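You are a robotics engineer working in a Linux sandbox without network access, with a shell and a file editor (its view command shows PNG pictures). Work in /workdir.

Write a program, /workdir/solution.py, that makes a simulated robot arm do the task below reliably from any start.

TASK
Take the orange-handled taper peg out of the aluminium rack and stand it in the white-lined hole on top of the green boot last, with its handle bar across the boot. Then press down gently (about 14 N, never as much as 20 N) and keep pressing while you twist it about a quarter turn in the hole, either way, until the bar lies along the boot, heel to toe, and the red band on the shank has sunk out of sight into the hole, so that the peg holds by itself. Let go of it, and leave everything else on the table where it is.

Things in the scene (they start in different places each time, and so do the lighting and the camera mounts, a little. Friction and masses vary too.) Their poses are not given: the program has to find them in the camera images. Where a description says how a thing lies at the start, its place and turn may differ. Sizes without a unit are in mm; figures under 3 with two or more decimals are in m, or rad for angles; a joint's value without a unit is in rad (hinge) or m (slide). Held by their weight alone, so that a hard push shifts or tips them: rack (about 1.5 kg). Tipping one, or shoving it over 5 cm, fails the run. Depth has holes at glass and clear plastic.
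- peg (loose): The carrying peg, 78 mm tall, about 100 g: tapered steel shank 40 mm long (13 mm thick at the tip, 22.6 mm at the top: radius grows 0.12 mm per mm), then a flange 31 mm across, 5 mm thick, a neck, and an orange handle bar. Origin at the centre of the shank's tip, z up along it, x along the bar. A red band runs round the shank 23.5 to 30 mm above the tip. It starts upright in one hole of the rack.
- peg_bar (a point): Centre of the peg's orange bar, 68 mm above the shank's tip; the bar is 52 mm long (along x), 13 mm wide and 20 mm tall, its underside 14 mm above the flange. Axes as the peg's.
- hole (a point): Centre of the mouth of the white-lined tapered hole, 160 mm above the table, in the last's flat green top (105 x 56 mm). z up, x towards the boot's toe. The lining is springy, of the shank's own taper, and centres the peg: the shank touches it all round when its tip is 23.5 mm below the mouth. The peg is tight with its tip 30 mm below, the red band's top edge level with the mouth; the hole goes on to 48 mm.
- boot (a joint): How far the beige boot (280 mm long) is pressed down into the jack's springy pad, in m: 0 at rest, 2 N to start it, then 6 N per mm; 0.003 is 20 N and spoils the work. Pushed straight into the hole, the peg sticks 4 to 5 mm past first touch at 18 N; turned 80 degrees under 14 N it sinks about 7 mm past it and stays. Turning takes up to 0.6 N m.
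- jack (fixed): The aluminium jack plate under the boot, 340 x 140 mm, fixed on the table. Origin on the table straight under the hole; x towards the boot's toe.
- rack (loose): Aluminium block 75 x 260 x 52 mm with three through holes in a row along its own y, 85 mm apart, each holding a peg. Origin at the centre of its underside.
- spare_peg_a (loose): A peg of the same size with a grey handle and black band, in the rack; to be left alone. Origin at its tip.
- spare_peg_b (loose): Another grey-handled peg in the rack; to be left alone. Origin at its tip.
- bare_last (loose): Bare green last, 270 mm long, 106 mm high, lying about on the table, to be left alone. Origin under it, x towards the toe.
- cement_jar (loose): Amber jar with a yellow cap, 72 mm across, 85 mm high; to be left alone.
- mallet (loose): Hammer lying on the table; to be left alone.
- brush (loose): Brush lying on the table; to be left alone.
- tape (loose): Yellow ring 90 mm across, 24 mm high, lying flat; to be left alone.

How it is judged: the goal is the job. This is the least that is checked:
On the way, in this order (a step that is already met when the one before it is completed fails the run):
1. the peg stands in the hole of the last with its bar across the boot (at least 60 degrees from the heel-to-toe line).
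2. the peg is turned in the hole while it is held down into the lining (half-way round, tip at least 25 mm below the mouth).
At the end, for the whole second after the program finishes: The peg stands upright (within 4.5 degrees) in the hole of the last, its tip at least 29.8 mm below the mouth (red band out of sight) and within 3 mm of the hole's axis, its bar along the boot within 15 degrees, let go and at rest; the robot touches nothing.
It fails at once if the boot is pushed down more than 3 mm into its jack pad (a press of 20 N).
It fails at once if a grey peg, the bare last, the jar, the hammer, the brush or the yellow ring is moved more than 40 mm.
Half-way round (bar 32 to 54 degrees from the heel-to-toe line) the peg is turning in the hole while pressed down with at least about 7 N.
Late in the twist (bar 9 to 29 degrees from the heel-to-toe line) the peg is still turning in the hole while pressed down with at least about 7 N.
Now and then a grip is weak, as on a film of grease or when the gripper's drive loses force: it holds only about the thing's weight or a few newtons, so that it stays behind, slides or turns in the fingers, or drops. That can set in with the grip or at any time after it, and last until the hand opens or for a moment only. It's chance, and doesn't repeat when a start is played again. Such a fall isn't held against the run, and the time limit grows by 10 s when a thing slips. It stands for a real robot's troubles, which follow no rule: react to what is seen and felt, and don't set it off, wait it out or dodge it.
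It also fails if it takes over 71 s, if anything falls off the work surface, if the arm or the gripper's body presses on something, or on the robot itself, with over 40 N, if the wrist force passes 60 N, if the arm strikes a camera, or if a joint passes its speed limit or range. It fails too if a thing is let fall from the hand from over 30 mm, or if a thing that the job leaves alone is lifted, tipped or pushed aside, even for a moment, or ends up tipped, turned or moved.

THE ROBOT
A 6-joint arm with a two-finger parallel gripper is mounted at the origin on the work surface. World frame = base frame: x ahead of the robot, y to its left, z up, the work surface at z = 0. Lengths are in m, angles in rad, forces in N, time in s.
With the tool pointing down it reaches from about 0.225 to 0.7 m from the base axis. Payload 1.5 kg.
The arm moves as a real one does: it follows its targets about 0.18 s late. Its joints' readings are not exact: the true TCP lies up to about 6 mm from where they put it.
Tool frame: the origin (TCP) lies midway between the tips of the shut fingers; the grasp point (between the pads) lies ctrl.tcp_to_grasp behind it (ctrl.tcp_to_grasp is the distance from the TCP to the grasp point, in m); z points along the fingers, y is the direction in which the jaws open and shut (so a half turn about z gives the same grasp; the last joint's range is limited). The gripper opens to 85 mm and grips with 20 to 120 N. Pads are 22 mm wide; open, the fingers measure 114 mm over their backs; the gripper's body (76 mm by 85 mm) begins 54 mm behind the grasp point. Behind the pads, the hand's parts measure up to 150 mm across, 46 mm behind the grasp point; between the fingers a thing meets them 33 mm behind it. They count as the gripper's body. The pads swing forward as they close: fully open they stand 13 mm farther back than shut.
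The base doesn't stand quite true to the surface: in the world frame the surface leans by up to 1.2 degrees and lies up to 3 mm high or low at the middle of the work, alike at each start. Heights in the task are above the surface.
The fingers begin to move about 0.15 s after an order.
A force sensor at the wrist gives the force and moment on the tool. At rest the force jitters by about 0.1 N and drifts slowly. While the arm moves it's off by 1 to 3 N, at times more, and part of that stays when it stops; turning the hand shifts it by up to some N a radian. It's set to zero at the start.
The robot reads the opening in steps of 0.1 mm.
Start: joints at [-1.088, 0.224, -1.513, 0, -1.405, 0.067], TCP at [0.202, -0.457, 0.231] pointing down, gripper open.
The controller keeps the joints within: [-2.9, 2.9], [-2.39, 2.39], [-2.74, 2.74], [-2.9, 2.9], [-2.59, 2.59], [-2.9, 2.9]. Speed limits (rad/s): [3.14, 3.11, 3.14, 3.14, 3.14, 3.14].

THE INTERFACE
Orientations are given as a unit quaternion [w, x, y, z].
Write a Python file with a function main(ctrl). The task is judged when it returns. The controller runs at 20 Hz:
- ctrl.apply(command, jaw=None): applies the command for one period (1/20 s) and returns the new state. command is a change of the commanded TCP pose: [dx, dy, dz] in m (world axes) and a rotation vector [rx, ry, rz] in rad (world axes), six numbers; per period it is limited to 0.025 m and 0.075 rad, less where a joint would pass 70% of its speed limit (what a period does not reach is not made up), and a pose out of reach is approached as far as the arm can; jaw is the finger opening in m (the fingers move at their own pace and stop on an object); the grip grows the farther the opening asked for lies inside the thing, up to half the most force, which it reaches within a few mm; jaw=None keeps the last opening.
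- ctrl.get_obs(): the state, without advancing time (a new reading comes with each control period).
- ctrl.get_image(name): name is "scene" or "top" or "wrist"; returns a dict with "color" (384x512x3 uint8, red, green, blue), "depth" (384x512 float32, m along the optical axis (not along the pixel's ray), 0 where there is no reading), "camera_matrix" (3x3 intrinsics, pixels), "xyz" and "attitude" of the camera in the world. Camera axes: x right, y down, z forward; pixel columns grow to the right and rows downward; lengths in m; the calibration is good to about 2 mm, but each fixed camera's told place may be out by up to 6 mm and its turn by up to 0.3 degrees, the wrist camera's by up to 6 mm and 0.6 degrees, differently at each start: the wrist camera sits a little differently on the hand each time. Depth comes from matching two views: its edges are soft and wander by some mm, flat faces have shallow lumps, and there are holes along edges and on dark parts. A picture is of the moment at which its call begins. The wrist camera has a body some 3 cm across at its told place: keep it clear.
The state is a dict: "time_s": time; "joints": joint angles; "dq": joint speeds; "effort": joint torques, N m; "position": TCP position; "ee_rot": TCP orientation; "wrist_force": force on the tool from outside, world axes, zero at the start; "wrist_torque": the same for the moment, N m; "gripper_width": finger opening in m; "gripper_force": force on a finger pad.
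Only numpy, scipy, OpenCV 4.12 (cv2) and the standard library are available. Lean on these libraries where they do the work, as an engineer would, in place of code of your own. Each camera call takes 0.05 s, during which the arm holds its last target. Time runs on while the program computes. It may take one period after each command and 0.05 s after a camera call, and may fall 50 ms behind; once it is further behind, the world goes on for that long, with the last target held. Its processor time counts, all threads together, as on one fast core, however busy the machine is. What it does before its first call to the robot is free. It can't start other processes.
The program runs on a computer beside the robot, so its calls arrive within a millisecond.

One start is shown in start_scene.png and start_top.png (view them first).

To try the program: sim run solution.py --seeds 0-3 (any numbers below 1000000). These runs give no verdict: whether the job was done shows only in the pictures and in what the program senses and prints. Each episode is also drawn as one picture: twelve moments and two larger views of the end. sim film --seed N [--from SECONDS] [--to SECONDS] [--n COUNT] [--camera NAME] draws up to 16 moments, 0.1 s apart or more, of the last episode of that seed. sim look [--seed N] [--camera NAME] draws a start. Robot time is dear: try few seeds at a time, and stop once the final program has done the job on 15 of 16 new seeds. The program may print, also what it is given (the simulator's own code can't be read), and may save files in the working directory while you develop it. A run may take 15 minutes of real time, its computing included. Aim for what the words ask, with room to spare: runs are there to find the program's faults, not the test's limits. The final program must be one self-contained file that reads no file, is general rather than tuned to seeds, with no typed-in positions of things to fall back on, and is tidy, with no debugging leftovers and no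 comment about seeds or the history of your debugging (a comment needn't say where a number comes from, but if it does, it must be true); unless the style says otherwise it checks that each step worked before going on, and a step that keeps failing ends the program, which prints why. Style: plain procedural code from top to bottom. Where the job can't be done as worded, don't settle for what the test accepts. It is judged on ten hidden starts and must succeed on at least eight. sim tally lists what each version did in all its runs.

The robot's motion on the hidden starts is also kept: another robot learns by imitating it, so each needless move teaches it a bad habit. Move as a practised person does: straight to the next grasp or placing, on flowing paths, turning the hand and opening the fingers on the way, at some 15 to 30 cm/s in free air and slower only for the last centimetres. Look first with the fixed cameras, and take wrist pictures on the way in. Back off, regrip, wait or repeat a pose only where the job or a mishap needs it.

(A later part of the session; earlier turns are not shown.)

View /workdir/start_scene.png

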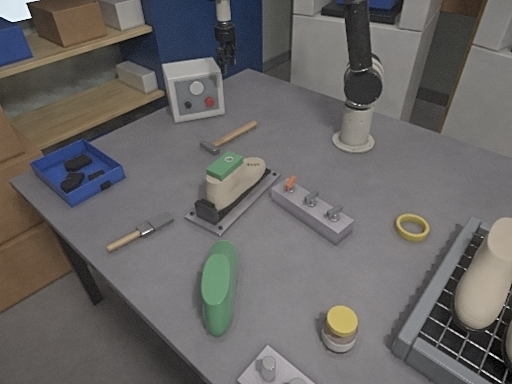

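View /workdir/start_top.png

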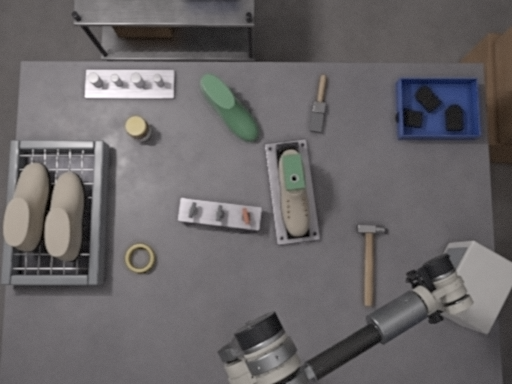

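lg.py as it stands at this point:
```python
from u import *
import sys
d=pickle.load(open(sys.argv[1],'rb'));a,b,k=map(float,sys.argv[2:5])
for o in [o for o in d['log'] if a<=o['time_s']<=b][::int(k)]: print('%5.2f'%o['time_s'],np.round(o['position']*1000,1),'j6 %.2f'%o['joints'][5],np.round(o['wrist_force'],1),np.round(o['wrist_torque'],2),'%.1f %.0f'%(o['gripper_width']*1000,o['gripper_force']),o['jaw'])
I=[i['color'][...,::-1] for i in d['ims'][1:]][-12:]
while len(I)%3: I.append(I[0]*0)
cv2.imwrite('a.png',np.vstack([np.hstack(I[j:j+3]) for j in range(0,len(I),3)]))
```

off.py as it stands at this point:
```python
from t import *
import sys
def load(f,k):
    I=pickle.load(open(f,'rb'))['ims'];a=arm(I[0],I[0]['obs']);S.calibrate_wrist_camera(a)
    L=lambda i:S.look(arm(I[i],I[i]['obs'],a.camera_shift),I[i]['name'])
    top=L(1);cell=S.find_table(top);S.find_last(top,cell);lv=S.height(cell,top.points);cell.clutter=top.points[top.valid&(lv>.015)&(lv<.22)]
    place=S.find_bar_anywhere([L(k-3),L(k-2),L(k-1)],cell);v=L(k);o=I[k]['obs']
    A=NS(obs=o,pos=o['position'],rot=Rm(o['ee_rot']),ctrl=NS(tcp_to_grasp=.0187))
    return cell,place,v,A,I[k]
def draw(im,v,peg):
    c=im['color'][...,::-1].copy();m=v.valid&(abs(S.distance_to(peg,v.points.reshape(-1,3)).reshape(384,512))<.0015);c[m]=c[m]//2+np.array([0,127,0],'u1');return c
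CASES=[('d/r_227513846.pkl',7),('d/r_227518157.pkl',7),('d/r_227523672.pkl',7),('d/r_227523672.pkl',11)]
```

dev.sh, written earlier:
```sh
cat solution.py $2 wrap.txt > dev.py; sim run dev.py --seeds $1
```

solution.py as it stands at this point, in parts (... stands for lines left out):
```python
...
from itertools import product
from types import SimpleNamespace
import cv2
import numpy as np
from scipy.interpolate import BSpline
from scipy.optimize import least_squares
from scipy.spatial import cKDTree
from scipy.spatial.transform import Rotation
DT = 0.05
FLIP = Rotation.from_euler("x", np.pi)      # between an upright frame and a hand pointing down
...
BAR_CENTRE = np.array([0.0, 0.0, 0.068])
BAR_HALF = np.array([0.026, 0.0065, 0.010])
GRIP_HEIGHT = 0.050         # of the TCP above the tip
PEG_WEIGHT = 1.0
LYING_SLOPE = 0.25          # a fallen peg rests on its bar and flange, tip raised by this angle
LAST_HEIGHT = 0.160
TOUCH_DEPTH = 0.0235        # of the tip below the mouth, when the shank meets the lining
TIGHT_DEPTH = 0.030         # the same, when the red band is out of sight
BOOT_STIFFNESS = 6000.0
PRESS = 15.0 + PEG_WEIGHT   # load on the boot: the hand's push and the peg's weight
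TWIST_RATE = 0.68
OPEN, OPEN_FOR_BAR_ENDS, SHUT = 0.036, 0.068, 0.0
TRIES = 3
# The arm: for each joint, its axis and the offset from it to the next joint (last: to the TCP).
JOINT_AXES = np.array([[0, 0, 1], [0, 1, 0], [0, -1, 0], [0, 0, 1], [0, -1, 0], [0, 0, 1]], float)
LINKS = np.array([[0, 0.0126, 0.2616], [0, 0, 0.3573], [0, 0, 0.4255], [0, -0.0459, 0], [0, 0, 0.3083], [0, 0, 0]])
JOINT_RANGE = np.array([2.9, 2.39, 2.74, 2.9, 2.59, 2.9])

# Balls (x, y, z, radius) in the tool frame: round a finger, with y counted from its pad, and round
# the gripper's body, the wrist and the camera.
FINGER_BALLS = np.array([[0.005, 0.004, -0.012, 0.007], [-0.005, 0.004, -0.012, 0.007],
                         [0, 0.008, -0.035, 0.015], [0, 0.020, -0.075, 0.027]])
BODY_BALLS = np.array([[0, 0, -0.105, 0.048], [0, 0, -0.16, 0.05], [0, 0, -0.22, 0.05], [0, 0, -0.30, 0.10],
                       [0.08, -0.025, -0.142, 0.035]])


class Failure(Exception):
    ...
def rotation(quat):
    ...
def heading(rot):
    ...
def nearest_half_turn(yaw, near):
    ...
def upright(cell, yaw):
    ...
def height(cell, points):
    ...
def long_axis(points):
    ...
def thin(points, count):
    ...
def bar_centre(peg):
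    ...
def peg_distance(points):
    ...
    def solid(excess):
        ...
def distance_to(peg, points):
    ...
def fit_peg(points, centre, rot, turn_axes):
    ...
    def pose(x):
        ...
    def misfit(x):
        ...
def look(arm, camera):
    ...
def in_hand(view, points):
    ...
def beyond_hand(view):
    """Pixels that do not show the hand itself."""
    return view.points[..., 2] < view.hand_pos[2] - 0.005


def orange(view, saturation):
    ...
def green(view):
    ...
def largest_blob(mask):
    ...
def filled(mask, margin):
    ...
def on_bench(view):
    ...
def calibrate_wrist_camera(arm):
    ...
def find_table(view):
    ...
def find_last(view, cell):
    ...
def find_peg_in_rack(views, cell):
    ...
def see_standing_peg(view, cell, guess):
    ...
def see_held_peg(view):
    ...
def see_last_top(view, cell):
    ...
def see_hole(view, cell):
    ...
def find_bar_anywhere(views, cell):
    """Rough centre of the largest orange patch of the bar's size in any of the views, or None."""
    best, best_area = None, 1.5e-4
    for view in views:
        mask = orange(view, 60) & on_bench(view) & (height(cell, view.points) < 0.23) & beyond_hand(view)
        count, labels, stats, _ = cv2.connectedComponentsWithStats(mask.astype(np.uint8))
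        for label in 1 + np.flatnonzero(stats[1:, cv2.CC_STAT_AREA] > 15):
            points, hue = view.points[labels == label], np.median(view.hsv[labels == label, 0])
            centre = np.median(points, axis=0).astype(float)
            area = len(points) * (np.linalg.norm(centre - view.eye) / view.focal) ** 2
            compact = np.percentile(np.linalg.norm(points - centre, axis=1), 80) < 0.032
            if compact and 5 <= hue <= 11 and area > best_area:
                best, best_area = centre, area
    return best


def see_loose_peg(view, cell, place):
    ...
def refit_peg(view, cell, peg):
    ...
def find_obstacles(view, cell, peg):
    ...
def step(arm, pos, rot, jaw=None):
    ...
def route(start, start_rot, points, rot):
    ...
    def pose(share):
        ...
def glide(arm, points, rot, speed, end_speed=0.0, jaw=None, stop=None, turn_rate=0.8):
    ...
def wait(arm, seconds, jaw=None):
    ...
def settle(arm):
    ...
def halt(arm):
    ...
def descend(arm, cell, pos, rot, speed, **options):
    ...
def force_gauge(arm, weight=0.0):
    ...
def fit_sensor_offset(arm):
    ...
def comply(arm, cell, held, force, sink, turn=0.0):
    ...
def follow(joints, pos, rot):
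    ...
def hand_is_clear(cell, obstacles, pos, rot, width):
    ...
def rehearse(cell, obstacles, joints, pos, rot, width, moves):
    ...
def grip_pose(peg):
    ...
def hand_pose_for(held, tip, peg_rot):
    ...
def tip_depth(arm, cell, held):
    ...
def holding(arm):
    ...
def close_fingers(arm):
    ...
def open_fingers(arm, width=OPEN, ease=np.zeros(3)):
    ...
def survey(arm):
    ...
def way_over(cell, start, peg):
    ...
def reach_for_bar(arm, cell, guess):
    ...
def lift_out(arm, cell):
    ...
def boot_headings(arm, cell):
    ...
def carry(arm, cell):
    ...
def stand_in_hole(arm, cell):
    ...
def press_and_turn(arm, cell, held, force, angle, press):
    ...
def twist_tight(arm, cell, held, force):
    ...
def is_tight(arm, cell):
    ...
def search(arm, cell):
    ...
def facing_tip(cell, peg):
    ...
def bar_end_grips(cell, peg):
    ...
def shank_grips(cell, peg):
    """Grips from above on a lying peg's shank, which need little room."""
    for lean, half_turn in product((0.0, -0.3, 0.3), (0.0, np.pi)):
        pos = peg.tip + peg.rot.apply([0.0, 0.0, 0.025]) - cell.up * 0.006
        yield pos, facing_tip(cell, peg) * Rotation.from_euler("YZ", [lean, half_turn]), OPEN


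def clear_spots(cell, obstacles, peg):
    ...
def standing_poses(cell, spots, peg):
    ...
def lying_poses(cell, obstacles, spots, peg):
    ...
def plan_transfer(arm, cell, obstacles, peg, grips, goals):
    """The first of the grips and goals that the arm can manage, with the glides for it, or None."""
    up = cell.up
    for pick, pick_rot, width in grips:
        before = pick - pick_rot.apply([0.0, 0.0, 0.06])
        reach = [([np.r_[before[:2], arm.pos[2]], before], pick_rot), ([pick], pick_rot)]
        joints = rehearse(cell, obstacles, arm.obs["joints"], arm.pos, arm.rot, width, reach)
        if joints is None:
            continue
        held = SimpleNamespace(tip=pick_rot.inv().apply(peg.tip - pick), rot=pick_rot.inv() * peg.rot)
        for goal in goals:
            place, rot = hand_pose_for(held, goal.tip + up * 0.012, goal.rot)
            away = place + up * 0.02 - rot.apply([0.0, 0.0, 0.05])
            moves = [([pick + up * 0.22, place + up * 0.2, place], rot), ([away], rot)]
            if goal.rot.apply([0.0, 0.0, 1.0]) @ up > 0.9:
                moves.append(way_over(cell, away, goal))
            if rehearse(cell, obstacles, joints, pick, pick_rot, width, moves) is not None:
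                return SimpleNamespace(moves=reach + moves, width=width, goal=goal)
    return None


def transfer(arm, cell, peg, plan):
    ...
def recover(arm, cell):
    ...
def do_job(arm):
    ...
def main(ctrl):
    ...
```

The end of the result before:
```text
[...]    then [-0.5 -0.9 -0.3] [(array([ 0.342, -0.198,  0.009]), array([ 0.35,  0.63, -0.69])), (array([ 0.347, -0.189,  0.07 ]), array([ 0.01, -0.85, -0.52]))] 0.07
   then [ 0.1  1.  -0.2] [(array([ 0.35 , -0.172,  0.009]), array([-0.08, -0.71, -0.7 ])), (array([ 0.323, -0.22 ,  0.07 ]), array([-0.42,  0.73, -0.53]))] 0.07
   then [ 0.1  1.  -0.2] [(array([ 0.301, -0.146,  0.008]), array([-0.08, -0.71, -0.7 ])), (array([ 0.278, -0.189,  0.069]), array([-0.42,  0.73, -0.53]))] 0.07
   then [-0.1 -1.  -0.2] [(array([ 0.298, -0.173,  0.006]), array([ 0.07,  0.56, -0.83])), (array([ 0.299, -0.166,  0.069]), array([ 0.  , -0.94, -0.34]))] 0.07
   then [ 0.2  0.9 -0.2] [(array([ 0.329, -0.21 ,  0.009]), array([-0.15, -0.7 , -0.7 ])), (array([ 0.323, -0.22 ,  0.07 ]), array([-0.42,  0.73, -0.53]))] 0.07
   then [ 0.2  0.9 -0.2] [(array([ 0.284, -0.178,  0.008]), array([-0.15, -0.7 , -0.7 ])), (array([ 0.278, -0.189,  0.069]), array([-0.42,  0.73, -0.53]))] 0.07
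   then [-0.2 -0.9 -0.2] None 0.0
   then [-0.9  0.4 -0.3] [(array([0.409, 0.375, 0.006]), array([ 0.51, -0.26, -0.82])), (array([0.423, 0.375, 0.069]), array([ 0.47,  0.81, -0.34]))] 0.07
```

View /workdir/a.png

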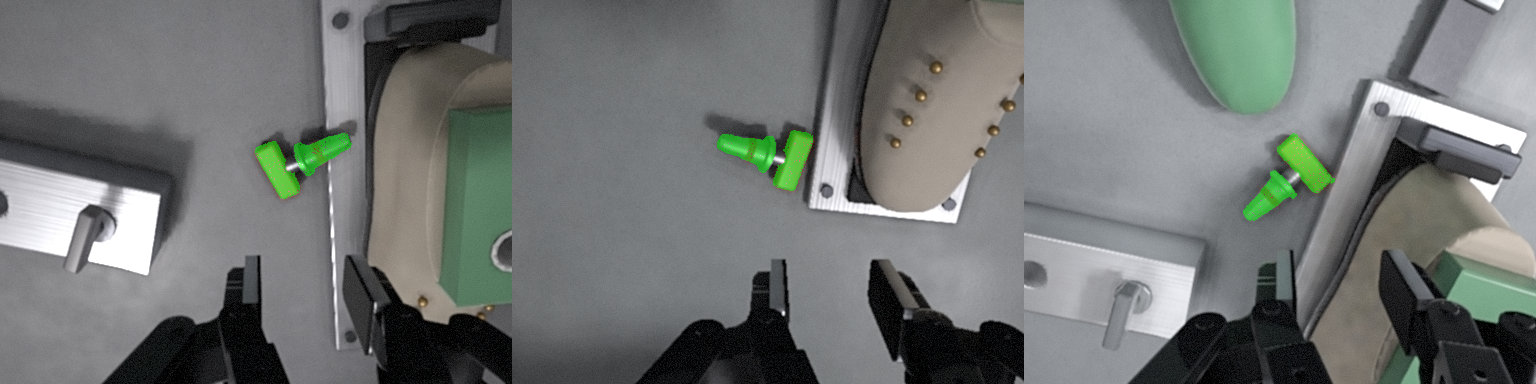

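```bash
cd /workdir; python3 - <<'E'
s=open('solution.py').read()
s=s.replace('''    for lean, half_turn in product((0.0, -0.3, 0.3), (0.0, np.pi)):
        pos = peg.tip + peg.rot.apply([0.0, 0.0, 0.025]) - cell.up * 0.006''','''    for overlap, lean, half_turn in product((0.011, 0.005), (0.0, -0.3, 0.3), (0.0, np.pi)):
        pos = peg.tip + peg.rot.apply([0.0, 0.0, 0.025]) - cell.up * overlap''')
open('solution.py','w').write(s)
s=open('drop.txt').read()
s=s[:s.index('_p=plan')]+'''_t=transfer
def transfer(arm,cell,peg,plan):
    print(arm.obs['time_s'],'lying',peg.tip,peg.rot.apply([0,0,1]),peg.share,[(m[0][-1].round(3),m[1].apply([0,0,1]).round(2)) for m in plan.moves[1:3]])
    r=_t(arm,cell,peg,plan);print(arm.obs['time_s'],r);return r
'''
open('drop.txt','w').write(s)
E
bash dev.sh 10-12 drop.txt
```

```text
seed 10: ran (24.17 s, 0.22 s of it while the program computed)
  peaks (forces smoothed over 0.04 s; joint_speed as a share of its limit): {'wrist_N': 34.7, 'joint_speed': 0.4}
  printed:
    drop at 14
    The peg is lost; looking for it.
    Moving it to where there is room to stand it up.
    8.1 lying [ 0.5263 -0.0826  0.029 ] [-0.4268  0.8625 -0.2721] 0.9163636363636364 [(array([ 0.516, -0.061,  0.017]), array([ 0.14, -0.27, -0.95])), (array([0.354, 0.175, 0.027]), array([ 0.13, -0.26, -0.96]))]
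    20.2333 True
    Stopped: the fallen peg lies where the hand cannot get at it.
    d/r_227712200.pkl
seed 11: ran (24.92 s, 0.28 s of it while the program computed)
  peaks (forces smoothed over 0.04 s; joint_speed as a share of its limit): {'wrist_N': 6.75, 'joint_speed': 0.39}
  printed:
    drop at 19
    The peg is lost; looking for it.
    Moving it to where there is room to stand it up.
    8.9 lying [ 0.4039 -0.0452  0.0263] [-0.546  -0.7973 -0.2573] 0.9242685025817556 [(array([ 0.39 , -0.065,  0.009]), array([ 0.01, -0.01, -1.  ])), (array([ 0.449, -0.039,  0.021]), array([ 0.02,  0.  , -1.  ]))]
    20.8833 True
    Stopped: the fallen peg lies where the hand cannot get at it.
    d/r_227710932.pkl
seed 12: ran (23.29 s, 0.14 s of it while the program computed)
  peaks (forces smoothed over 0.04 s; joint_speed as a share of its limit): {'wrist_N': 45.39, 'joint_speed': 0.48}
  printed:
    drop at 20
    The peg is lost; looking for it.
    Moving it to where there is room to stand it up.
    8.7 lying [0.5902 0.0806 0.0291] [ 0.6598 -0.7113 -0.2422] 0.9026086956521739 [(array([0.607, 0.063, 0.012]), array([ 0.02, -0.  , -1.  ])), (array([ 0.356, -0.171,  0.022]), array([ 0.01, -0.01, -1.  ]))]
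    19.45 True
    Stopped: the fallen peg lies where the hand cannot get at it.
    d/r_227708545.pkl
seed 10 drawn, picture: /workdir/pics/film_29_10.png
seed 11 drawn, picture: /workdir/pics/film_29_11.png
seed 12 drawn, picture: /workdir/pics/film_29_12.png
3 run
```

```bash
cd /workdir; python3 lg.py d/r_227708545.pkl 8.5 23 3; cat > v.py <<'E'
from off import *
T=[]
for f in ('d/r_227712200.pkl','d/r_227710932.pkl','d/r_227708545.pkl'):
    ims=pickle.load(open(f,'rb'))['ims'];k=len(ims)-1
    cell,place,v,A,im=load(f,k);l=S.height(cell,v.points[v.valid]);cell.level+=np.median(l[abs(l)<.009])
    peg=S.see_loose_peg(v,cell,place);print(peg.share,S.height(cell,S.bar_centre(peg)),peg.tip,peg.rot.apply([0,0,1]),peg.rot.apply([1,0,0]))
    ob=S.find_obstacles(v,cell,peg);sp=S.clear_spots(cell,ob,peg);print(np.array(sp)[:,:2].round(2).tolist(),ob.tree.query(peg.tip[:2]))
    print([S.hand_is_clear(cell,ob,*g) for g in S.bar_end_grips(cell,peg)],[S.hand_is_clear(cell,ob,*g) for g in S.shank_grips(cell,peg)])
    T.append(np.hstack([ims[8]['color'][...,::-1],ims[k-2]['color'][...,::-1],draw(im,v,peg)]))
cv2.imwrite('a.png',np.vstack(T))
E
python3 v.py
```

View /workdir/a.png

```text
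 8.50 [630.6  30.9 200.2] j6 0.03 [ 1.1 -0.7  0.1] [ 0.05  0.05 -0.06] 36.0 0 None
 8.65 [630.9  30.9 192.3] j6 0.05 [ 0.8 -1.   0. ] [ 0.06  0.04 -0.03] 36.0 0 None
 8.85 [631.2  30.9 190.3] j6 0.06 [ 0.7 -0.9  0.5] [ 0.05  0.03 -0.04] 36.0 0 0.036
 9.00 [629.   30.8 186.2] j6 0.06 [ 1.2 -1.4  0.3] [ 0.02  0.05 -0.04] 36.0 0 0.036
 9.15 [625.8  34.7 184.3] j6 0.04 [ 1.1 -1.3 -0.4] [ 0.05  0.07 -0.04] 36.0 0 0.036
 9.30 [623.2  40.  184.5] j6 0.01 [ 1.1 -0.8 -0. ] [ 0.07  0.05 -0.07] 36.0 0 0.036
 9.45 [620.6  44.  182. ] j6 -0.04 [ 1.  -1.2  0.1] [ 0.07  0.06 -0.05] 36.0 0 0.036
 9.60 [618.3  46.9 178.2] j6 -0.11 [ 1.4 -0.9  0.4] [ 0.05  0.06 -0.05] 36.0 0 0.036
 9.75 [616.4  49.3 173.9] j6 -0.19 [ 1.6 -1.   0.5] [ 0.07  0.05 -0.04] 36.0 0 0.036
 9.90 [614.7  51.4 169.3] j6 -0.29 [ 1.3 -1.3  0.3] [ 0.09  0.07 -0.04] 36.0 0 0.036
10.05 [613.3  53.1 164.5] j6 -0.39 [ 2.  -1.7  0.2] [ 0.06  0.09 -0.05] 36.0 0 0.036
10.20 [612.2  54.6 159.7] j6 -0.51 [ 1.5 -1.1  0. ] [ 0.03  0.08 -0.06] 36.0 0 0.036
10.35 [611.2  55.9 155.2] j6 -0.63 [ 1.8 -0.7  0. ] [ 0.06  0.07 -0.04] 36.0 0 0.036
10.50 [610.5  57.  151. ] j6 -0.75 [ 1.7 -0.6  0.3] [ 0.06  0.1  -0.04] 36.0 0 0.036
10.65 [610.   57.9 147.1] j6 -0.88 [ 1.7 -0.5  0.1] [ 0.03  0.11 -0.05] 36.0 0 0.036
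10.80 [609.7  58.8 143.4] j6 -1.02 [ 2.6 -0.8  0.2] [ 0.02  0.13 -0.05] 36.0 0 0.036
10.95 [609.4  59.5 139.1] j6 -1.15 [2.3 0.4 0.4] [ 0.04  0.12 -0.03] 36.0 0 0.036
11.10 [608.9  60.1 133.7] j6 -1.28 [ 2.3 -0.2  0.3] [ 0.03  0.13 -0.06] 36.0 0 0.036
11.25 [608.5  60.6 128.5] j6 -1.41 [2.  0.2 0.2] [ 0.02  0.11 -0.03] 36.0 0 0.036
11.40 [608.2  61.1 123.2] j6 -1.53 [ 1.9  1.  -0. ] [-0.01  0.12 -0.03] 36.0 0 0.036
11.55 [607.9  61.5 118. ] j6 -1.65 [2.3 0.5 0.6] [-0.03  0.13 -0.04] 36.0 0 0.036
11.70 [607.7  61.8 112.7] j6 -1.76 [2.  1.1 0.5] [-0.02  0.12 -0.03] 36.0 0 0.036
11.85 [607.5  62.1 107.4] j6 -1.86 [ 2.1  0.7 -0.1] [-0.01  0.12 -0.01] 36.0 0 0.036
12.00 [607.4  62.4 102.1] j6 -1.95 [2.7 0.4 0.2] [-0.04  0.14 -0.02] 36.0 0 0.036
12.15 [607.3  62.5  96.8] j6 -2.02 [2.4 0.9 0.8] [-0.03  0.13 -0.01] 36.0 0 0.036
12.30 [607.2  62.7  91.5] j6 -2.08 [2.6 1.4 0.3] [-0.05  0.12 -0.03] 36.0 0 0.036
12.45 [607.1  62.8  85.7] j6 -2.12 [2.2 1.2 0.2] [-0.05  0.1  -0.01] 36.0 0 0.036
12.60 [606.4  62.9  78.1] j6 -2.15 [1.8 1.6 0.4] [-0.06  0.11 -0.03] 36.0 0 None
12.80 [606.   62.9  73.3] j6 -2.15 [1.9 1.3 0.2] [-0.05  0.1  -0.01] 36.0 0 None
12.95 [606.3  63.   71.3] j6 -2.16 [2.1 1.2 0.2] [-0.04  0.1  -0.03] 36.0 0 None
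13.10 [606.   62.9  65.6] j6 -2.16 [2.  1.5 0.6] [-0.06  0.08 -0.02] 36.0 0 None
13.25 [606.   62.9  59.5] j6 -2.16 [2.3 0.9 0.5] [-0.05  0.11 -0.03] 36.0 0 None
13.40 [606.   62.9  53.6] j6 -2.16 [2.1 1.4 0.2] [-0.04  0.09 -0.01] 36.0 0 None
13.55 [606.1  63.   47.6] j6 -2.16 [1.9 1.  0.3] [-0.07  0.11 -0.01] 36.0 0 None
13.70 [606.1  63.   41.6] j6 -2.16 [1.6 0.9 0.4] [-0.07  0.09 -0.01] 36.0 0 None
13.85 [606.2  63.   35.6] j6 -2.16 [2.1 1.  0.6] [-0.05  0.12 -0.  ] 36.0 0 None
14.00 [606.2  63.   29.6] j6 -2.16 [2.2 1.3 0.3] [-0.02  0.11 -0.04] 36.0 0 None
14.15 [606.2  63.   23.6] j6 -2.16 [2.4 1.4 0.4] [-0.05  0.1  -0.  ] 36.0 0 None
14.30 [606.3  62.8  17.7] j6 -2.16 [2.1 1.2 0.4] [-0.06  0.1  -0.01] 36.0 0 None
14.45 [606.2  62.2  13.4] j6 -2.16 [2.2 1.1 0. ] [-0.04  0.12 -0.01] 36.0 0 0.0
14.60 [606.5  61.7  12.9] j6 -2.16 [2.1 1.1 0.2] [-0.05  0.08 -0.  ] 30.0 0 0.0
14.75 [606.6  61.6  12.9] j6 -2.16 [2.6 1.3 2.4] [-0.02 -0.01 -0.01] 18.3 58 None
14.90 [606.6  61.6  12.9] j6 -2.16 [2.7 1.2 1.9] [-0.04 -0.02 -0.  ] 18.3 58 None
15.05 [602.9  60.8  23.6] j6 -2.15 [ 2.   1.8 -2.4] [0.2  0.08 0.03] 18.3 58 None
15.20 [600.2  57.7  52. ] j6 -2.14 [ 2.3  1.2 -0.9] [-0.    0.13 -0.01] 18.3 58 None
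15.35 [597.1  52.1  83.4] j6 -2.10 [ 2.8  0.7 -0.7] [ 0.01  0.09 -0.01] 18.3 58 None
15.50 [586.   42.2 109.2] j6 -2.06 [ 2.2  2.5 -1. ] [-0.01  0.12 -0.  ] 18.3 58 None
15.65 [572.1  30.3 131.5] j6 -2.01 [ 8.9 21.1 -0. ] [ 3.81 -1.22  0.6 ] 18.3 61 None
15.80 [561.   23.1 152. ] j6 -1.95 [34.9 21.2 -7.4] [ 4.49 -6.98  1.65] 18.3 85 None
15.95 [540.    3.5 164.8] j6 -1.88 [24.8 34.1  0.3] [ 6.41 -4.12  0.38] 17.9 63 None
16.10 [517.1 -17.1 174.3] j6 -1.82 [3.6 1.8 1.7] [0.34 0.27 0.02] 17.0 58 None
16.25 [490.  -44.8 175.4] j6 -1.75 [ 2.2  0.7 -0.7] [-0.03  0.11 -0.04] 16.5 58 None
16.40 [467.  -65.5 175.4] j6 -1.69 [ 3.1  0.6 -0.7] [-0.04  0.09 -0.03] 16.5 58 None
16.55 [445.5 -85.7 170.9] j6 -1.63 [2.6 0.8 0.1] [-0.    0.12 -0.05] 16.5 58 None
16.70 [ 424.9 -105.3  162. ] j6 -1.58 [ 2.7 -0.6 -0.2] [-0.01  0.1  -0.04] 16.5 58 None
16.85 [ 405.7 -123.6  148.6] j6 -1.54 [ 2.3 -0.3  0.4] [-0.01  0.12 -0.02] 16.5 58 None
17.00 [ 388.7 -139.9  130.5] j6 -1.51 [ 2.1 -0.5 -0.8] [-0.01  0.13 -0.06] 16.5 58 None
17.15 [ 375.7 -153.7  110.6] j6 -1.48 [ 1.6 -1.3 -0.8] [ 0.01  0.14 -0.03] 16.5 58 None
17.30 [ 366.2 -163.9   85.3] j6 -1.46 [ 1.5 -0.1 -1.4] [ 0.    0.11 -0.05] 16.5 58 None
17.45 [ 360.4 -169.5   58.9] j6 -1.45 [ 1.3 -0.8 -0.7] [-0.    0.12 -0.06] 16.5 58 None
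17.60 [ 358.3 -171.7   39. ] j6 -1.44 [ 1.1 -1.2  3.2] [-0.02  0.11 -0.05] 16.5 59 None
17.75 [ 357.7 -172.    27.7] j6 -1.44 [ 1.  -1.4  3.4] [-0.   -0.01 -0.07] 16.5 59 None
17.90 [ 357.  -171.8   24.1] j6 -1.44 [ 1.4 -1.4  3.7] [-0.01  0.   -0.06] 16.5 59 None
18.05 [ 356.7 -171.6   22.9] j6 -1.44 [ 1.6 -1.2  3.8] [-0.01 -0.05 -0.09] 16.5 59 None
18.20 [ 356.4 -171.5   21.4] j6 -1.44 [ 1.6 -1.1  3.5] [-0.01 -0.04 -0.06] 16.5 59 None
18.35 [ 356.5 -171.6   20.7] j6 -1.44 [ 0.5 -2.7 12.4] [-0.25  0.2  -0.05] 16.5 60 0.036
18.50 [ 356.2 -171.7   20.5] j6 -1.44 [ 1.5  0.  -0.1] [ 0.04  0.11 -0.05] 22.4 0 0.036
18.65 [ 356.2 -171.7   20.5] j6 -1.44 [ 1.9 -0.6  0.3] [ 0.01  0.1  -0.04] 36.0 0 None
18.80 [ 355.8 -171.6   20.5] j6 -1.44 [ 2.5 -0.3  0.4] [ 0.03  0.08 -0.03] 36.0 0 None
18.95 [ 352.1 -170.3   26.8] j6 -1.44 [ 2.2 -0.1 -0.3] [ 0.05  0.12 -0.05] 36.0 0 None
19.10 [ 354.5 -171.3   43.4] j6 -1.44 [ 1.6 -0.5  0.7] [ 0.04  0.09 -0.05] 36.0 0 None
19.25 [ 355.4 -171.6   59.5] j6 -1.44 [ 2.1 -0.6  0.1] [ 0.02  0.11 -0.05] 36.0 0 None
19.40 [ 355.4 -171.4   74.6] j6 -1.44 [ 2.5 -0.5  0.5] [ 0.03  0.09 -0.05] 36.0 0 None
19.70 [ 355.2 -171.2   91.7] j6 -1.44 [ 2.2 -0.5 -0.3] [ 0.04  0.09 -0.06] 36.0 0 0.036
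19.85 [ 354.2 -170.8  100.4] j6 -1.43 [ 2.  -0.4 -0.6] [ 0.05  0.1  -0.05] 36.0 0 0.036
20.00 [ 355.  -171.   117.2] j6 -1.37 [ 2.1 -0.3  0.1] [ 0.03  0.08 -0.04] 36.0 0 0.036
20.15 [ 355.  -170.5  134.2] j6 -1.27 [ 1.5 -0.9  0.4] [ 0.02  0.1  -0.05] 36.0 0 0.036
20.30 [ 355.3 -169.3  151.3] j6 -1.14 [ 1.3 -0.8  0.8] [ 0.07  0.09 -0.03] 36.0 0 0.036
20.45 [ 355.8 -167.6  168.4] j6 -0.98 [ 1.8 -1.2  0.5] [ 0.05  0.08 -0.04] 36.0 0 0.036
20.60 [ 356.7 -165.2  185.4] j6 -0.80 [ 1.4 -0.8 -0.2] [ 0.05  0.06 -0.05] 36.0 0 0.036
20.75 [ 358.1 -161.7  202.2] j6 -0.62 [ 0.9 -2.   0.2] [ 0.07  0.05 -0.04] 36.0 0 0.036
20.90 [ 360.3 -156.6  218.4] j6 -0.43 [ 0.8 -0.9 -0.1] [ 0.03  0.05 -0.04] 36.0 0 0.036
21.05 [ 364.8 -147.8  231.2] j6 -0.25 [ 0.3 -1.3  1.4] [ 0.06  0.02 -0.04] 36.0 0 0.036
21.20 [ 370.1 -137.1  232.3] j6 -0.09 [ 0.1 -0.4  1.4] [ 0.08  0.03 -0.03] 36.0 0 0.036
21.35 [ 374.1 -131.4  221.4] j6 0.01 [ 0.4 -0.4  1.1] [ 0.06  0.04 -0.04] 36.0 0 0.036
21.50 [ 374.9 -129.2  206.2] j6 0.07 [ 0.7 -0.7  0. ] [ 0.06  0.02 -0.02] 36.0 0 None
21.65 [ 374.3 -128.2  196.2] j6 0.08 [-0.  -1.2  0.4] [ 0.08  0.   -0.04] 36.0 0 None
21.80 [ 374.3 -127.7  193.3] j6 0.08 [ 0.  -0.9  0.3] [ 0.03 -0.   -0.  ] 36.0 0 None
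0.9404990403071017 0.008576448182038773 [0.3636 0.1551 0.0242] [-0.442   0.8583 -0.2607] [-0.8859 -0.4632 -0.023 ]
[[0.23, 0.25], [0.38, 0.33], [0.26, 0.22], [0.42, 0.37], [0.34, 0.06], [0.34, 0.3]] (0.041794698585774656, 6560)
[False, False, False, False] [False, False, False, False, False, False, False, False, False, False, False, False]
0.9297912713472486 0.008829211675856598 [ 0.4462 -0.0646  0.028 ] [ 0.0606  0.9605 -0.2718] [-0.9981  0.0562 -0.0239]
[[0.34, 0.02], [0.34, -0.02], [0.5, -0.08], [0.56, 0.03], [0.34, 0.06], [0.39, 0.07]] (0.04233527460761982, 4179)
[False, False, False, False] [False, False, False, False, False, False, False, False, False, False, False, False]
0.9371633752244165 0.00862824605271246 [ 0.3401 -0.1822  0.0264] [ 0.5364  0.807  -0.247 ] [-0.8346  0.5506 -0.0136]
[[0.28, -0.19], [0.33, -0.22], [0.4, -0.21], [0.37, -0.25], [0.3, -0.16], [0.52, -0.21]] (0.04318328024167636, 6783)
[False, False, False, False] [False, False, True, False, False, False, False, False, True, False, False, False]
```

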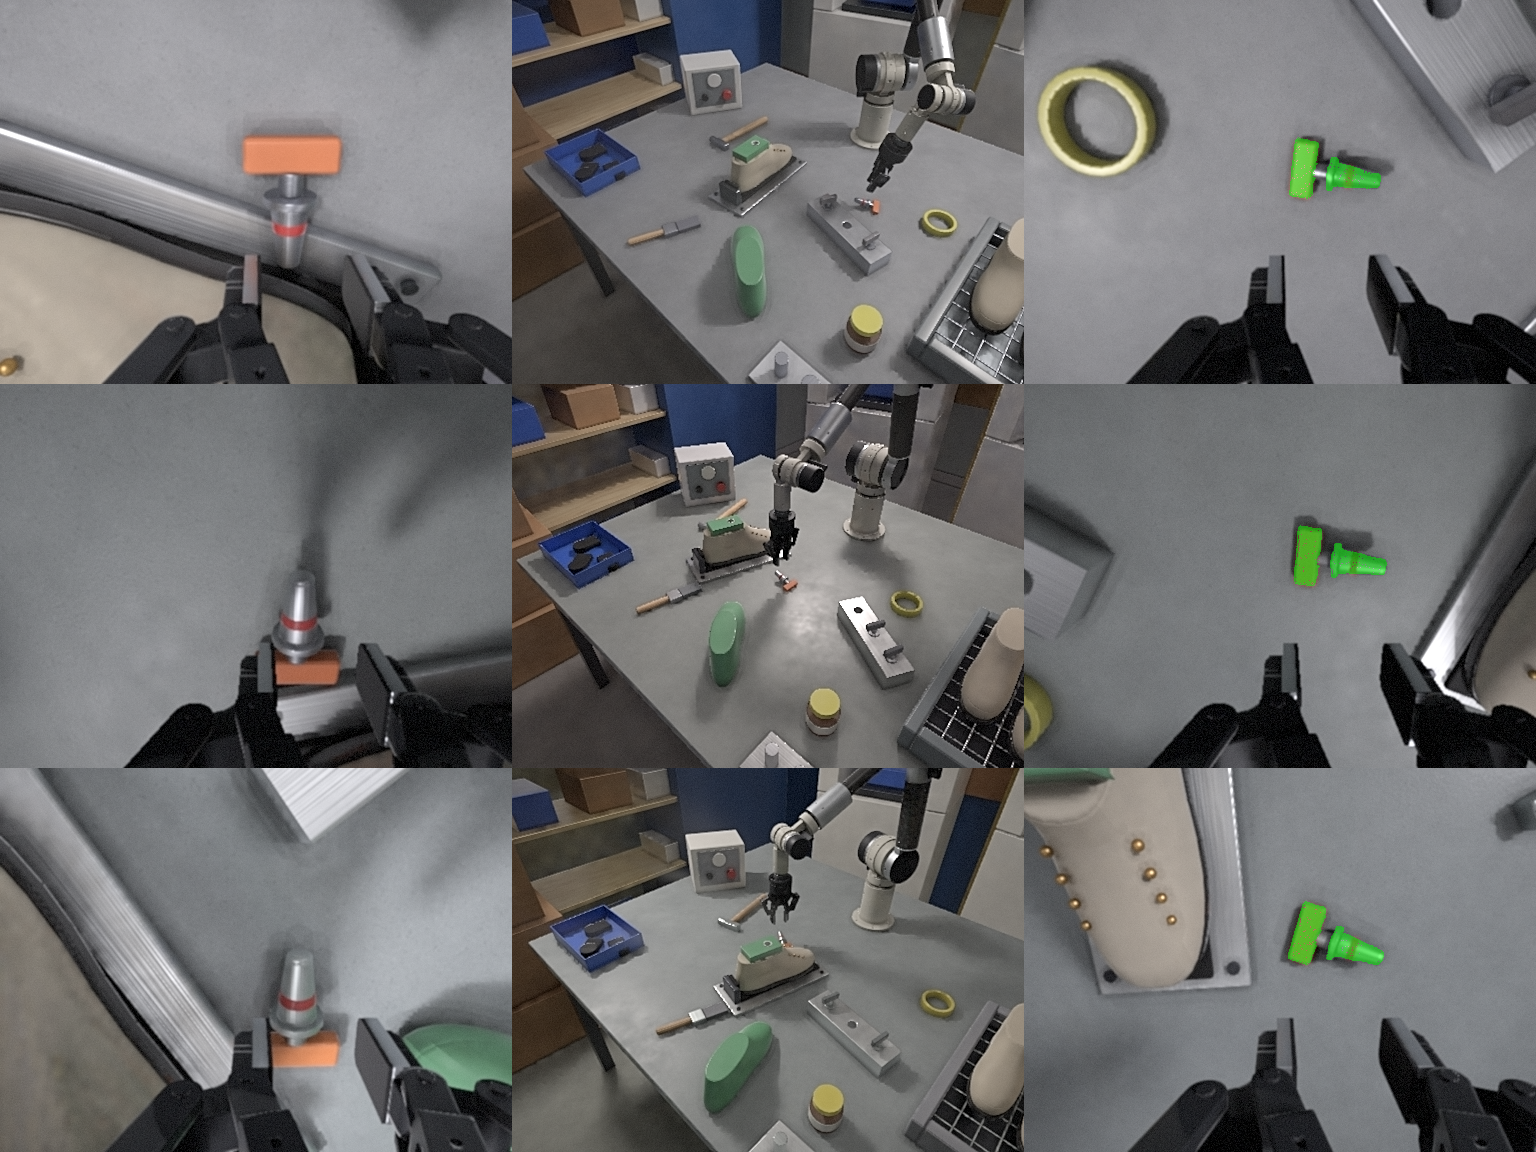

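```bash
cd /workdir; python3 - <<'E'
s=open('solution.py').read()
def rep(a,b):
    global s
    assert s.count(a)==1,(s.count(a),a)
    s=s.replace(a,b)
rep('''    """Pixels that do not show the hand itself."""
    return view.points[..., 2] < view.hand_pos[2] - 0.005''','''    """Pixels of a wrist picture that are well away from the hand and its blurred edges."""
    hand = view.valid & (in_hand(view, view.points)[..., 2] < 0.005)
    return cv2.dilate(hand.astype(np.uint8), np.ones((13, 13))) == 0''')
rep(" & (height(cell, view.points) < 0.23) & beyond_hand(view)"," & (height(cell, view.points) < 0.23)")
rep('''            moves = [([pick + up * 0.22, place + up * 0.2, place], rot), ([away], rot)]''','''            arch = [point + up * (level - height(cell, point))
                    for point, level in ((pick, 0.19), (pick, 0.27), (place, 0.27), (place, 0.19))]
            moves = [([*arch, place], rot), ([away], rot)]''')
open('solution.py','w').write(s)
E
python3 v.py; python3 lg.py d/r_227712200.pkl 12 21 2 | awk '{print}' | sed -n '20,60p'
```

```text
0.9404990403071017 0.008576448182038773 [0.3636 0.1551 0.0242] [-0.442   0.8583 -0.2607] [-0.8859 -0.4632 -0.023 ]
[[0.32, 0.23], [0.35, 0.19], [0.26, 0.22], [0.28, 0.19], [0.37, 0.26], [0.3, 0.26]] (0.06962048721638837, 23722)
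[True, False, True, True] [True, True, True, True, True, True, True, True, True, True, True, True]
0.9297912713472486 0.008829211675856598 [ 0.4462 -0.0646  0.028 ] [ 0.0606  0.9605 -0.2718] [-0.9981  0.0562 -0.0239]
[[0.45, -0.02], [0.5, -0.03], [0.45, 0.03], [0.39, 0.02], [0.5, 0.03], [0.34, 0.02]] (0.07758453169135336, 1815)
[True, False, True, True] [True, True, False, True, True, True, True, True, False, True, True, True]
0.9371633752244165 0.00862824605271246 [ 0.3401 -0.1822  0.0264] [ 0.5364  0.807  -0.247 ] [-0.8346  0.5506 -0.0136]
[[0.35, -0.19], [0.33, -0.22], [0.28, -0.19], [0.3, -0.16], [0.42, -0.17], [0.37, -0.15]] (0.11412142408707487, 6111)
[False, False, False, False] [True, True, True, True, True, False, True, True, True, True, True, True]
13.98 [516.  -63.5  18.2] j6 -1.63 [-11.4  -1.6  19.7] [-0.9   2.74 -0.9 ] 22.9 10 0.0
14.08 [515.1 -64.1  18.2] j6 -1.63 [-13.6   2.7  30.3] [-0.7   3.06 -0.98] 18.3 62 None
14.18 [515.1 -64.1  18.2] j6 -1.63 [-11.6   3.1  29. ] [-0.56  2.72 -0.87] 18.2 63 None
14.28 [515.2 -64.   19.9] j6 -1.63 [ 4.4 -1.1 -0.7] [ 0.21  0.15 -0.01] 18.1 58 None
14.38 [511.8 -64.5  28.1] j6 -1.64 [ 2.8 -0.8 -2.4] [ 0.26  0.27 -0.03] 18.1 58 None
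14.48 [510.6 -64.2  45.2] j6 -1.66 [ 4.2 -1.8 -1.4] [ 0.23  0.18 -0.02] 18.1 58 None
14.58 [509.3 -61.2  64.4] j6 -1.67 [ 4.5 -1.5 -1.1] [ 0.22  0.19 -0.03] 18.1 58 None
14.68 [506.1 -56.2  83.1] j6 -1.68 [ 4.3 -0.9 -1. ] [0.21 0.17 0.  ] 18.1 58 None
14.78 [501.6 -49.4 101.1] j6 -1.69 [ 3.6 -0.9 -1.9] [ 0.22  0.2  -0.03] 18.1 58 None
14.88 [495.7 -40.6 117.9] j6 -1.69 [ 4.4 -1.4 -0.6] [ 0.22  0.18 -0.05] 18.1 58 None
14.98 [489.1 -29.9 133.4] j6 -1.68 [ 4.3 -1.6 -1. ] [ 0.24  0.21 -0.03] 18.1 58 None
15.08 [482.5 -17.3 148. ] j6 -1.66 [ 4.3 -2.   0.1] [ 0.24  0.2  -0.04] 18.1 58 None
15.18 [475.3  -3.  160.8] j6 -1.64 [ 4.3 -0.9  0. ] [ 0.22  0.15 -0.03] 18.1 58 None
15.28 [465.3  12.  169.3] j6 -1.61 [ 3.9 -1.  -1. ] [ 0.23  0.19 -0.04] 18.1 58 None
15.38 [454.6  27.9 175. ] j6 -1.58 [ 4.  -1.  -0.4] [ 0.24  0.2  -0.05] 18.1 58 None
15.48 [443.7  44.3 178.1] j6 -1.54 [ 4.1 -1.1 -0.3] [ 0.23  0.19 -0.04] 18.1 58 None
15.58 [432.6  60.9 178.4] j6 -1.50 [ 4.6 -1.4  0. ] [ 0.24  0.2  -0.03] 18.1 58 None
15.68 [421.7  77.3 176. ] j6 -1.46 [ 3.1 -1.7  0.5] [ 0.23  0.21 -0.02] 18.1 58 None
15.78 [410.9  93.3 171. ] j6 -1.41 [ 4.1 -1.7 -0.4] [ 0.25  0.18 -0.03] 18.1 58 None
15.88 [399.6 107.6 164.1] j6 -1.37 [ 4.5 -1.4 -1. ] [ 0.25  0.19 -0.03] 18.1 58 None
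15.98 [390.1 121.6 156. ] j6 -1.32 [ 3.6 -1.4  0.5] [ 0.24  0.18 -0.03] 18.1 58 None
16.08 [382.  134.6 143.8] j6 -1.28 [ 4.2 -1.7  0.1] [ 0.24  0.2  -0.03] 18.1 58 None
16.18 [374.5 145.9 128.8] j6 -1.24 [ 4.1 -1.8  0.1] [ 0.24  0.19 -0.04] 18.1 58 None
16.28 [368.  155.5 111.9] j6 -1.20 [ 4.4 -1.  -0.4] [ 0.24  0.2  -0.02] 18.1 58 None
16.38 [362.7 163.1  93.7] j6 -1.17 [ 3.7 -0.6 -0.6] [ 0.24  0.21 -0.03] 18.1 58 None
16.48 [359.5 168.1  75.2] j6 -1.14 [ 4.  -1.1 -0.9] [ 0.25  0.21 -0.02] 18.1 58 None
16.58 [357.4 170.8  58.3] j6 -1.12 [ 4.2 -0.9 -1. ] [ 0.26  0.19 -0.04] 18.1 58 None
16.68 [356.4 172.1  44.7] j6 -1.10 [ 3.6 -0.8 -0.4] [ 0.23  0.19 -0.02] 18.1 58 None
16.78 [355.8 172.9  34.9] j6 -1.09 [ 4.1 -0.7 -1. ] [ 0.25  0.18 -0.03] 18.1 58 None
16.88 [355.1 173.3  30. ] j6 -1.08 [ 3.9 -1.1 -0.9] [ 0.23  0.19 -0.04] 18.1 58 None
16.98 [355.  174.   28.5] j6 -1.08 [ 4.  -1.3 -0.7] [ 0.23  0.18 -0.02] 18.1 58 None
17.08 [354.9 174.4  28.1] j6 -1.08 [ 3.9 -1.2 -0.7] [ 0.25  0.2  -0.03] 18.1 58 None
17.18 [354.8 174.5  27.7] j6 -1.08 [ 3.8 -1.3 -0.5] [ 0.24  0.18 -0.04] 18.1 58 None
17.28 [354.7 174.5  26.9] j6 -1.08 [ 3.6 -1.2 -0.5] [ 0.25  0.16 -0.03] 18.1 58 None
17.38 [354.6 174.4  26. ] j6 -1.08 [ 3.9 -1.3 -0.5] [ 0.23  0.19 -0.02] 18.1 58 None
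17.48 [354.5 174.4  25.1] j6 -1.08 [ 4.  -1.3 -0.8] [ 0.23  0.17 -0.03] 18.1 58 None
17.58 [354.5 174.4  24.3] j6 -1.08 [ 4.  -1.2 -1. ] [ 0.24  0.19 -0.03] 18.1 58 None
17.68 [354.5 174.4  23.5] j6 -1.07 [ 3.7 -1.2 -0.8] [ 0.23  0.19 -0.04] 18.1 58 None
17.78 [354.5 174.4  22.7] j6 -1.07 [ 3.9 -1.1 -0.8] [ 0.24  0.18 -0.03] 18.1 58 None
17.88 [354.5 174.4  21.9] j6 -1.07 [ 3.9 -1.2 -0.9] [ 0.24  0.17 -0.02] 18.1 58 None
17.98 [354.5 174.4  21.1] j6 -1.07 [ 4.1 -1.4 -0.6] [ 0.25  0.19 -0.04] 18.1 58 None
```

```bash
cd /workdir; sed -i 's/\[\[0.005, 0.004, -0.012, 0.007\], \[-0.005, 0.004, -0.012, 0.007\],/[[0.007, 0.003, -0.007, 0.007], [-0.007, 0.003, -0.007, 0.007],/' solution.py; grep -n "FINGER_BALLS =" solution.py; python3 v.py; bash dev.sh 10-13 drop.txt
```

```text
44:FINGER_BALLS = np.array([[0.007, 0.003, -0.007, 0.007], [-0.007, 0.003, -0.007, 0.007],
0.9404990403071017 0.008576448182038773 [0.3636 0.1551 0.0242] [-0.442   0.8583 -0.2607] [-0.8859 -0.4632 -0.023 ]
[[0.32, 0.23], [0.35, 0.19], [0.26, 0.22], [0.28, 0.19], [0.37, 0.26], [0.3, 0.26]] (0.06962048721638837, 23722)
[True, False, True, True] [True, True, True, True, True, True, True, True, True, True, True, True]
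0.9297912713472486 0.008829211675856598 [ 0.4462 -0.0646  0.028 ] [ 0.0606  0.9605 -0.2718] [-0.9981  0.0562 -0.0239]
[[0.45, -0.02], [0.5, -0.03], [0.45, 0.03], [0.39, 0.02], [0.5, 0.03], [0.34, 0.02]] (0.07758453169135336, 1815)
[True, False, True, True] [True, True, False, True, True, True, True, True, False, True, True, True]
0.9371633752244165 0.00862824605271246 [ 0.3401 -0.1822  0.0264] [ 0.5364  0.807  -0.247 ] [-0.8346  0.5506 -0.0136]
[[0.35, -0.19], [0.33, -0.22], [0.28, -0.19], [0.3, -0.16], [0.42, -0.17], [0.37, -0.15]] (0.11412142408707487, 6111)
[False, False, False, False] [True, True, True, True, True, False, True, True, True, True, True, True]
seed 10: ran (50.67 s, 0.22 s of it while the program computed)
  peaks (forces smoothed over 0.04 s; joint_speed as a share of its limit): {'wrist_N': 30.99, 'joint_speed': 0.42}
  printed:
    drop at 14
    The peg is lost; looking for it.
    Moving it to where there is room to stand it up.
    8.1 lying [ 0.5263 -0.0826  0.029 ] [-0.4268  0.8625 -0.2721] 0.9163636363636364 [(array([ 0.516, -0.061,  0.017]), array([ 0.14, -0.27, -0.95])), (array([0.354, 0.175, 0.027]), array([ 0.13, -0.26, -0.96]))]
    21.3583 True
    Standing it up.
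    23.8083 lying [0.3635 0.1547 0.0242] [-0.4416  0.859  -0.2592] 0.9176245210727969 [(array([0.339, 0.203, 0.006]), array([ 0.34, -0.64, -0.69])), (array([0.323, 0.23 , 0.067]), array([-0.01,  0.85, -0.52]))]
    38.7167 True
    45.12 d 27.64 left 90 [-4.6  1.5  9.8] 12.1 63
    45.92 d 30.32 left 75 [-2.4  0.5 15.4] 12.1 64
    46.72 d 31.55 left 44 [-0.9 -1.  15. ] 12.1 64
    47.52 d 32.55 left 13 [-1.6 -2.4 16.2] 12.1 64
    48.32 d 32.94 left 0 [-0.5 -0.6 15.7] 12.1 64
    held depth 0.03049307108571858 boot 0.002401897512791573 [0.0009 0.     0.0511]
    Tip 30.5 mm below the mouth, bar 1 degrees off the boot's line.
    Done.
    d/r_227901594.pkl
seed 11: ran (53.64 s, 0.29 s of it while the program computed)
  peaks (forces smoothed over 0.04 s; joint_speed as a share of its limit): {'wrist_N': 16.65, 'joint_speed': 0.42}
  printed:
    drop at 19
    The peg is lost; looking for it.
    Moving it to where there is room to stand it up.
    8.9 lying [ 0.4039 -0.0452  0.0263] [-0.546  -0.7973 -0.2573] 0.9242685025817556 [(array([ 0.39 , -0.065,  0.009]), array([ 0.01, -0.01, -1.  ])), (array([ 0.449, -0.039,  0.021]), array([ 0.02,  0.  , -1.  ]))]
    20.9667 True
    Standing it up.
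    23.5167 lying [ 0.4461 -0.0655  0.028 ] [ 0.0639  0.96   -0.2725] 0.9155722326454033 [(array([ 0.45 , -0.011,  0.009]), array([-0.04, -0.72, -0.69])), (array([0.445, 0.028, 0.07 ]), array([-0.86, -0.02, -0.51]))]
    38.8917 True
    44.84 d 23.87 left -90 [-0.9  3.3  2.9] 12.1 62
    45.64 d 28.40 left -90 [-2.3  3.2 12.9] 12.1 63
    46.44 d 30.06 left -67 [-1.4  1.8 13.9] 12.1 63
    47.24 d 31.22 left -36 [-0.3  2.6 14.5] 12.1 63
    48.04 d 32.14 left -5 [-0.1  2.8 14.6] 12.1 63
    held depth 0.030170596072097128 boot 0.002307335335456878 [0.0011 0.     0.051 ]
    The tip is only 30.2 mm deep; working it in.
    48.84 d 32.48 left 27 [-0.5  1.8 16.2] 12.1 64
    49.64 d 33.23 left 1 [-1.4 -0.1 17.3] 12.1 64
    50.44 d 33.33 left -16 [-2.1 -0.5 16.6] 12.1 64
    51.24 d 33.68 left 0 [-1.3  1.1 16.4] 12.1 64
    held depth 0.03130389559367747 boot 0.0023565100171145104 [0.0012 0.     0.0509]
    Tip 31.3 mm below the mouth, bar 1 degrees off the boot's line.
    Done.
    d/r_227901336.pkl
seed 12: ran (12.1 s, 0.15 s of it while the program computed)
  peaks (forces smoothed over 0.04 s; joint_speed as a share of its limit): {'wrist_N': 16.95, 'joint_speed': 0.48}
  printed:
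    The grip is weak; taking hold again.
    drop at 20
    The peg is lost; looking for it.
    Stopped: the fallen peg lies where the hand cannot get at it.
    d/r_227804543.pkl
seed 13: stopped at 26.53 s: the arm or the gripper's body pressed on something with over 40 N (gripper body on rack_c29) (26.53 s)
  peaks (forces smoothed over 0.04 s; joint_speed as a share of its limit): {'wrist_N': 43.18, 'joint_speed': 0.36}
  printed:
    The grip is weak; taking hold again.
    drop at 11
    The peg is lost; looking for it.
    The peg is lost; looking for it.
    The peg is lost; looking for it.
    The peg is lost; looking for it.
seed 10 drawn, picture: /workdir/pics/film_33_10.png
seed 11 drawn, picture: /workdir/pics/film_33_11.png
seed 12 drawn, picture: /workdir/pics/film_33_12.png
seed 13 drawn, picture: /workdir/pics/film_33_13.png
4 run
```

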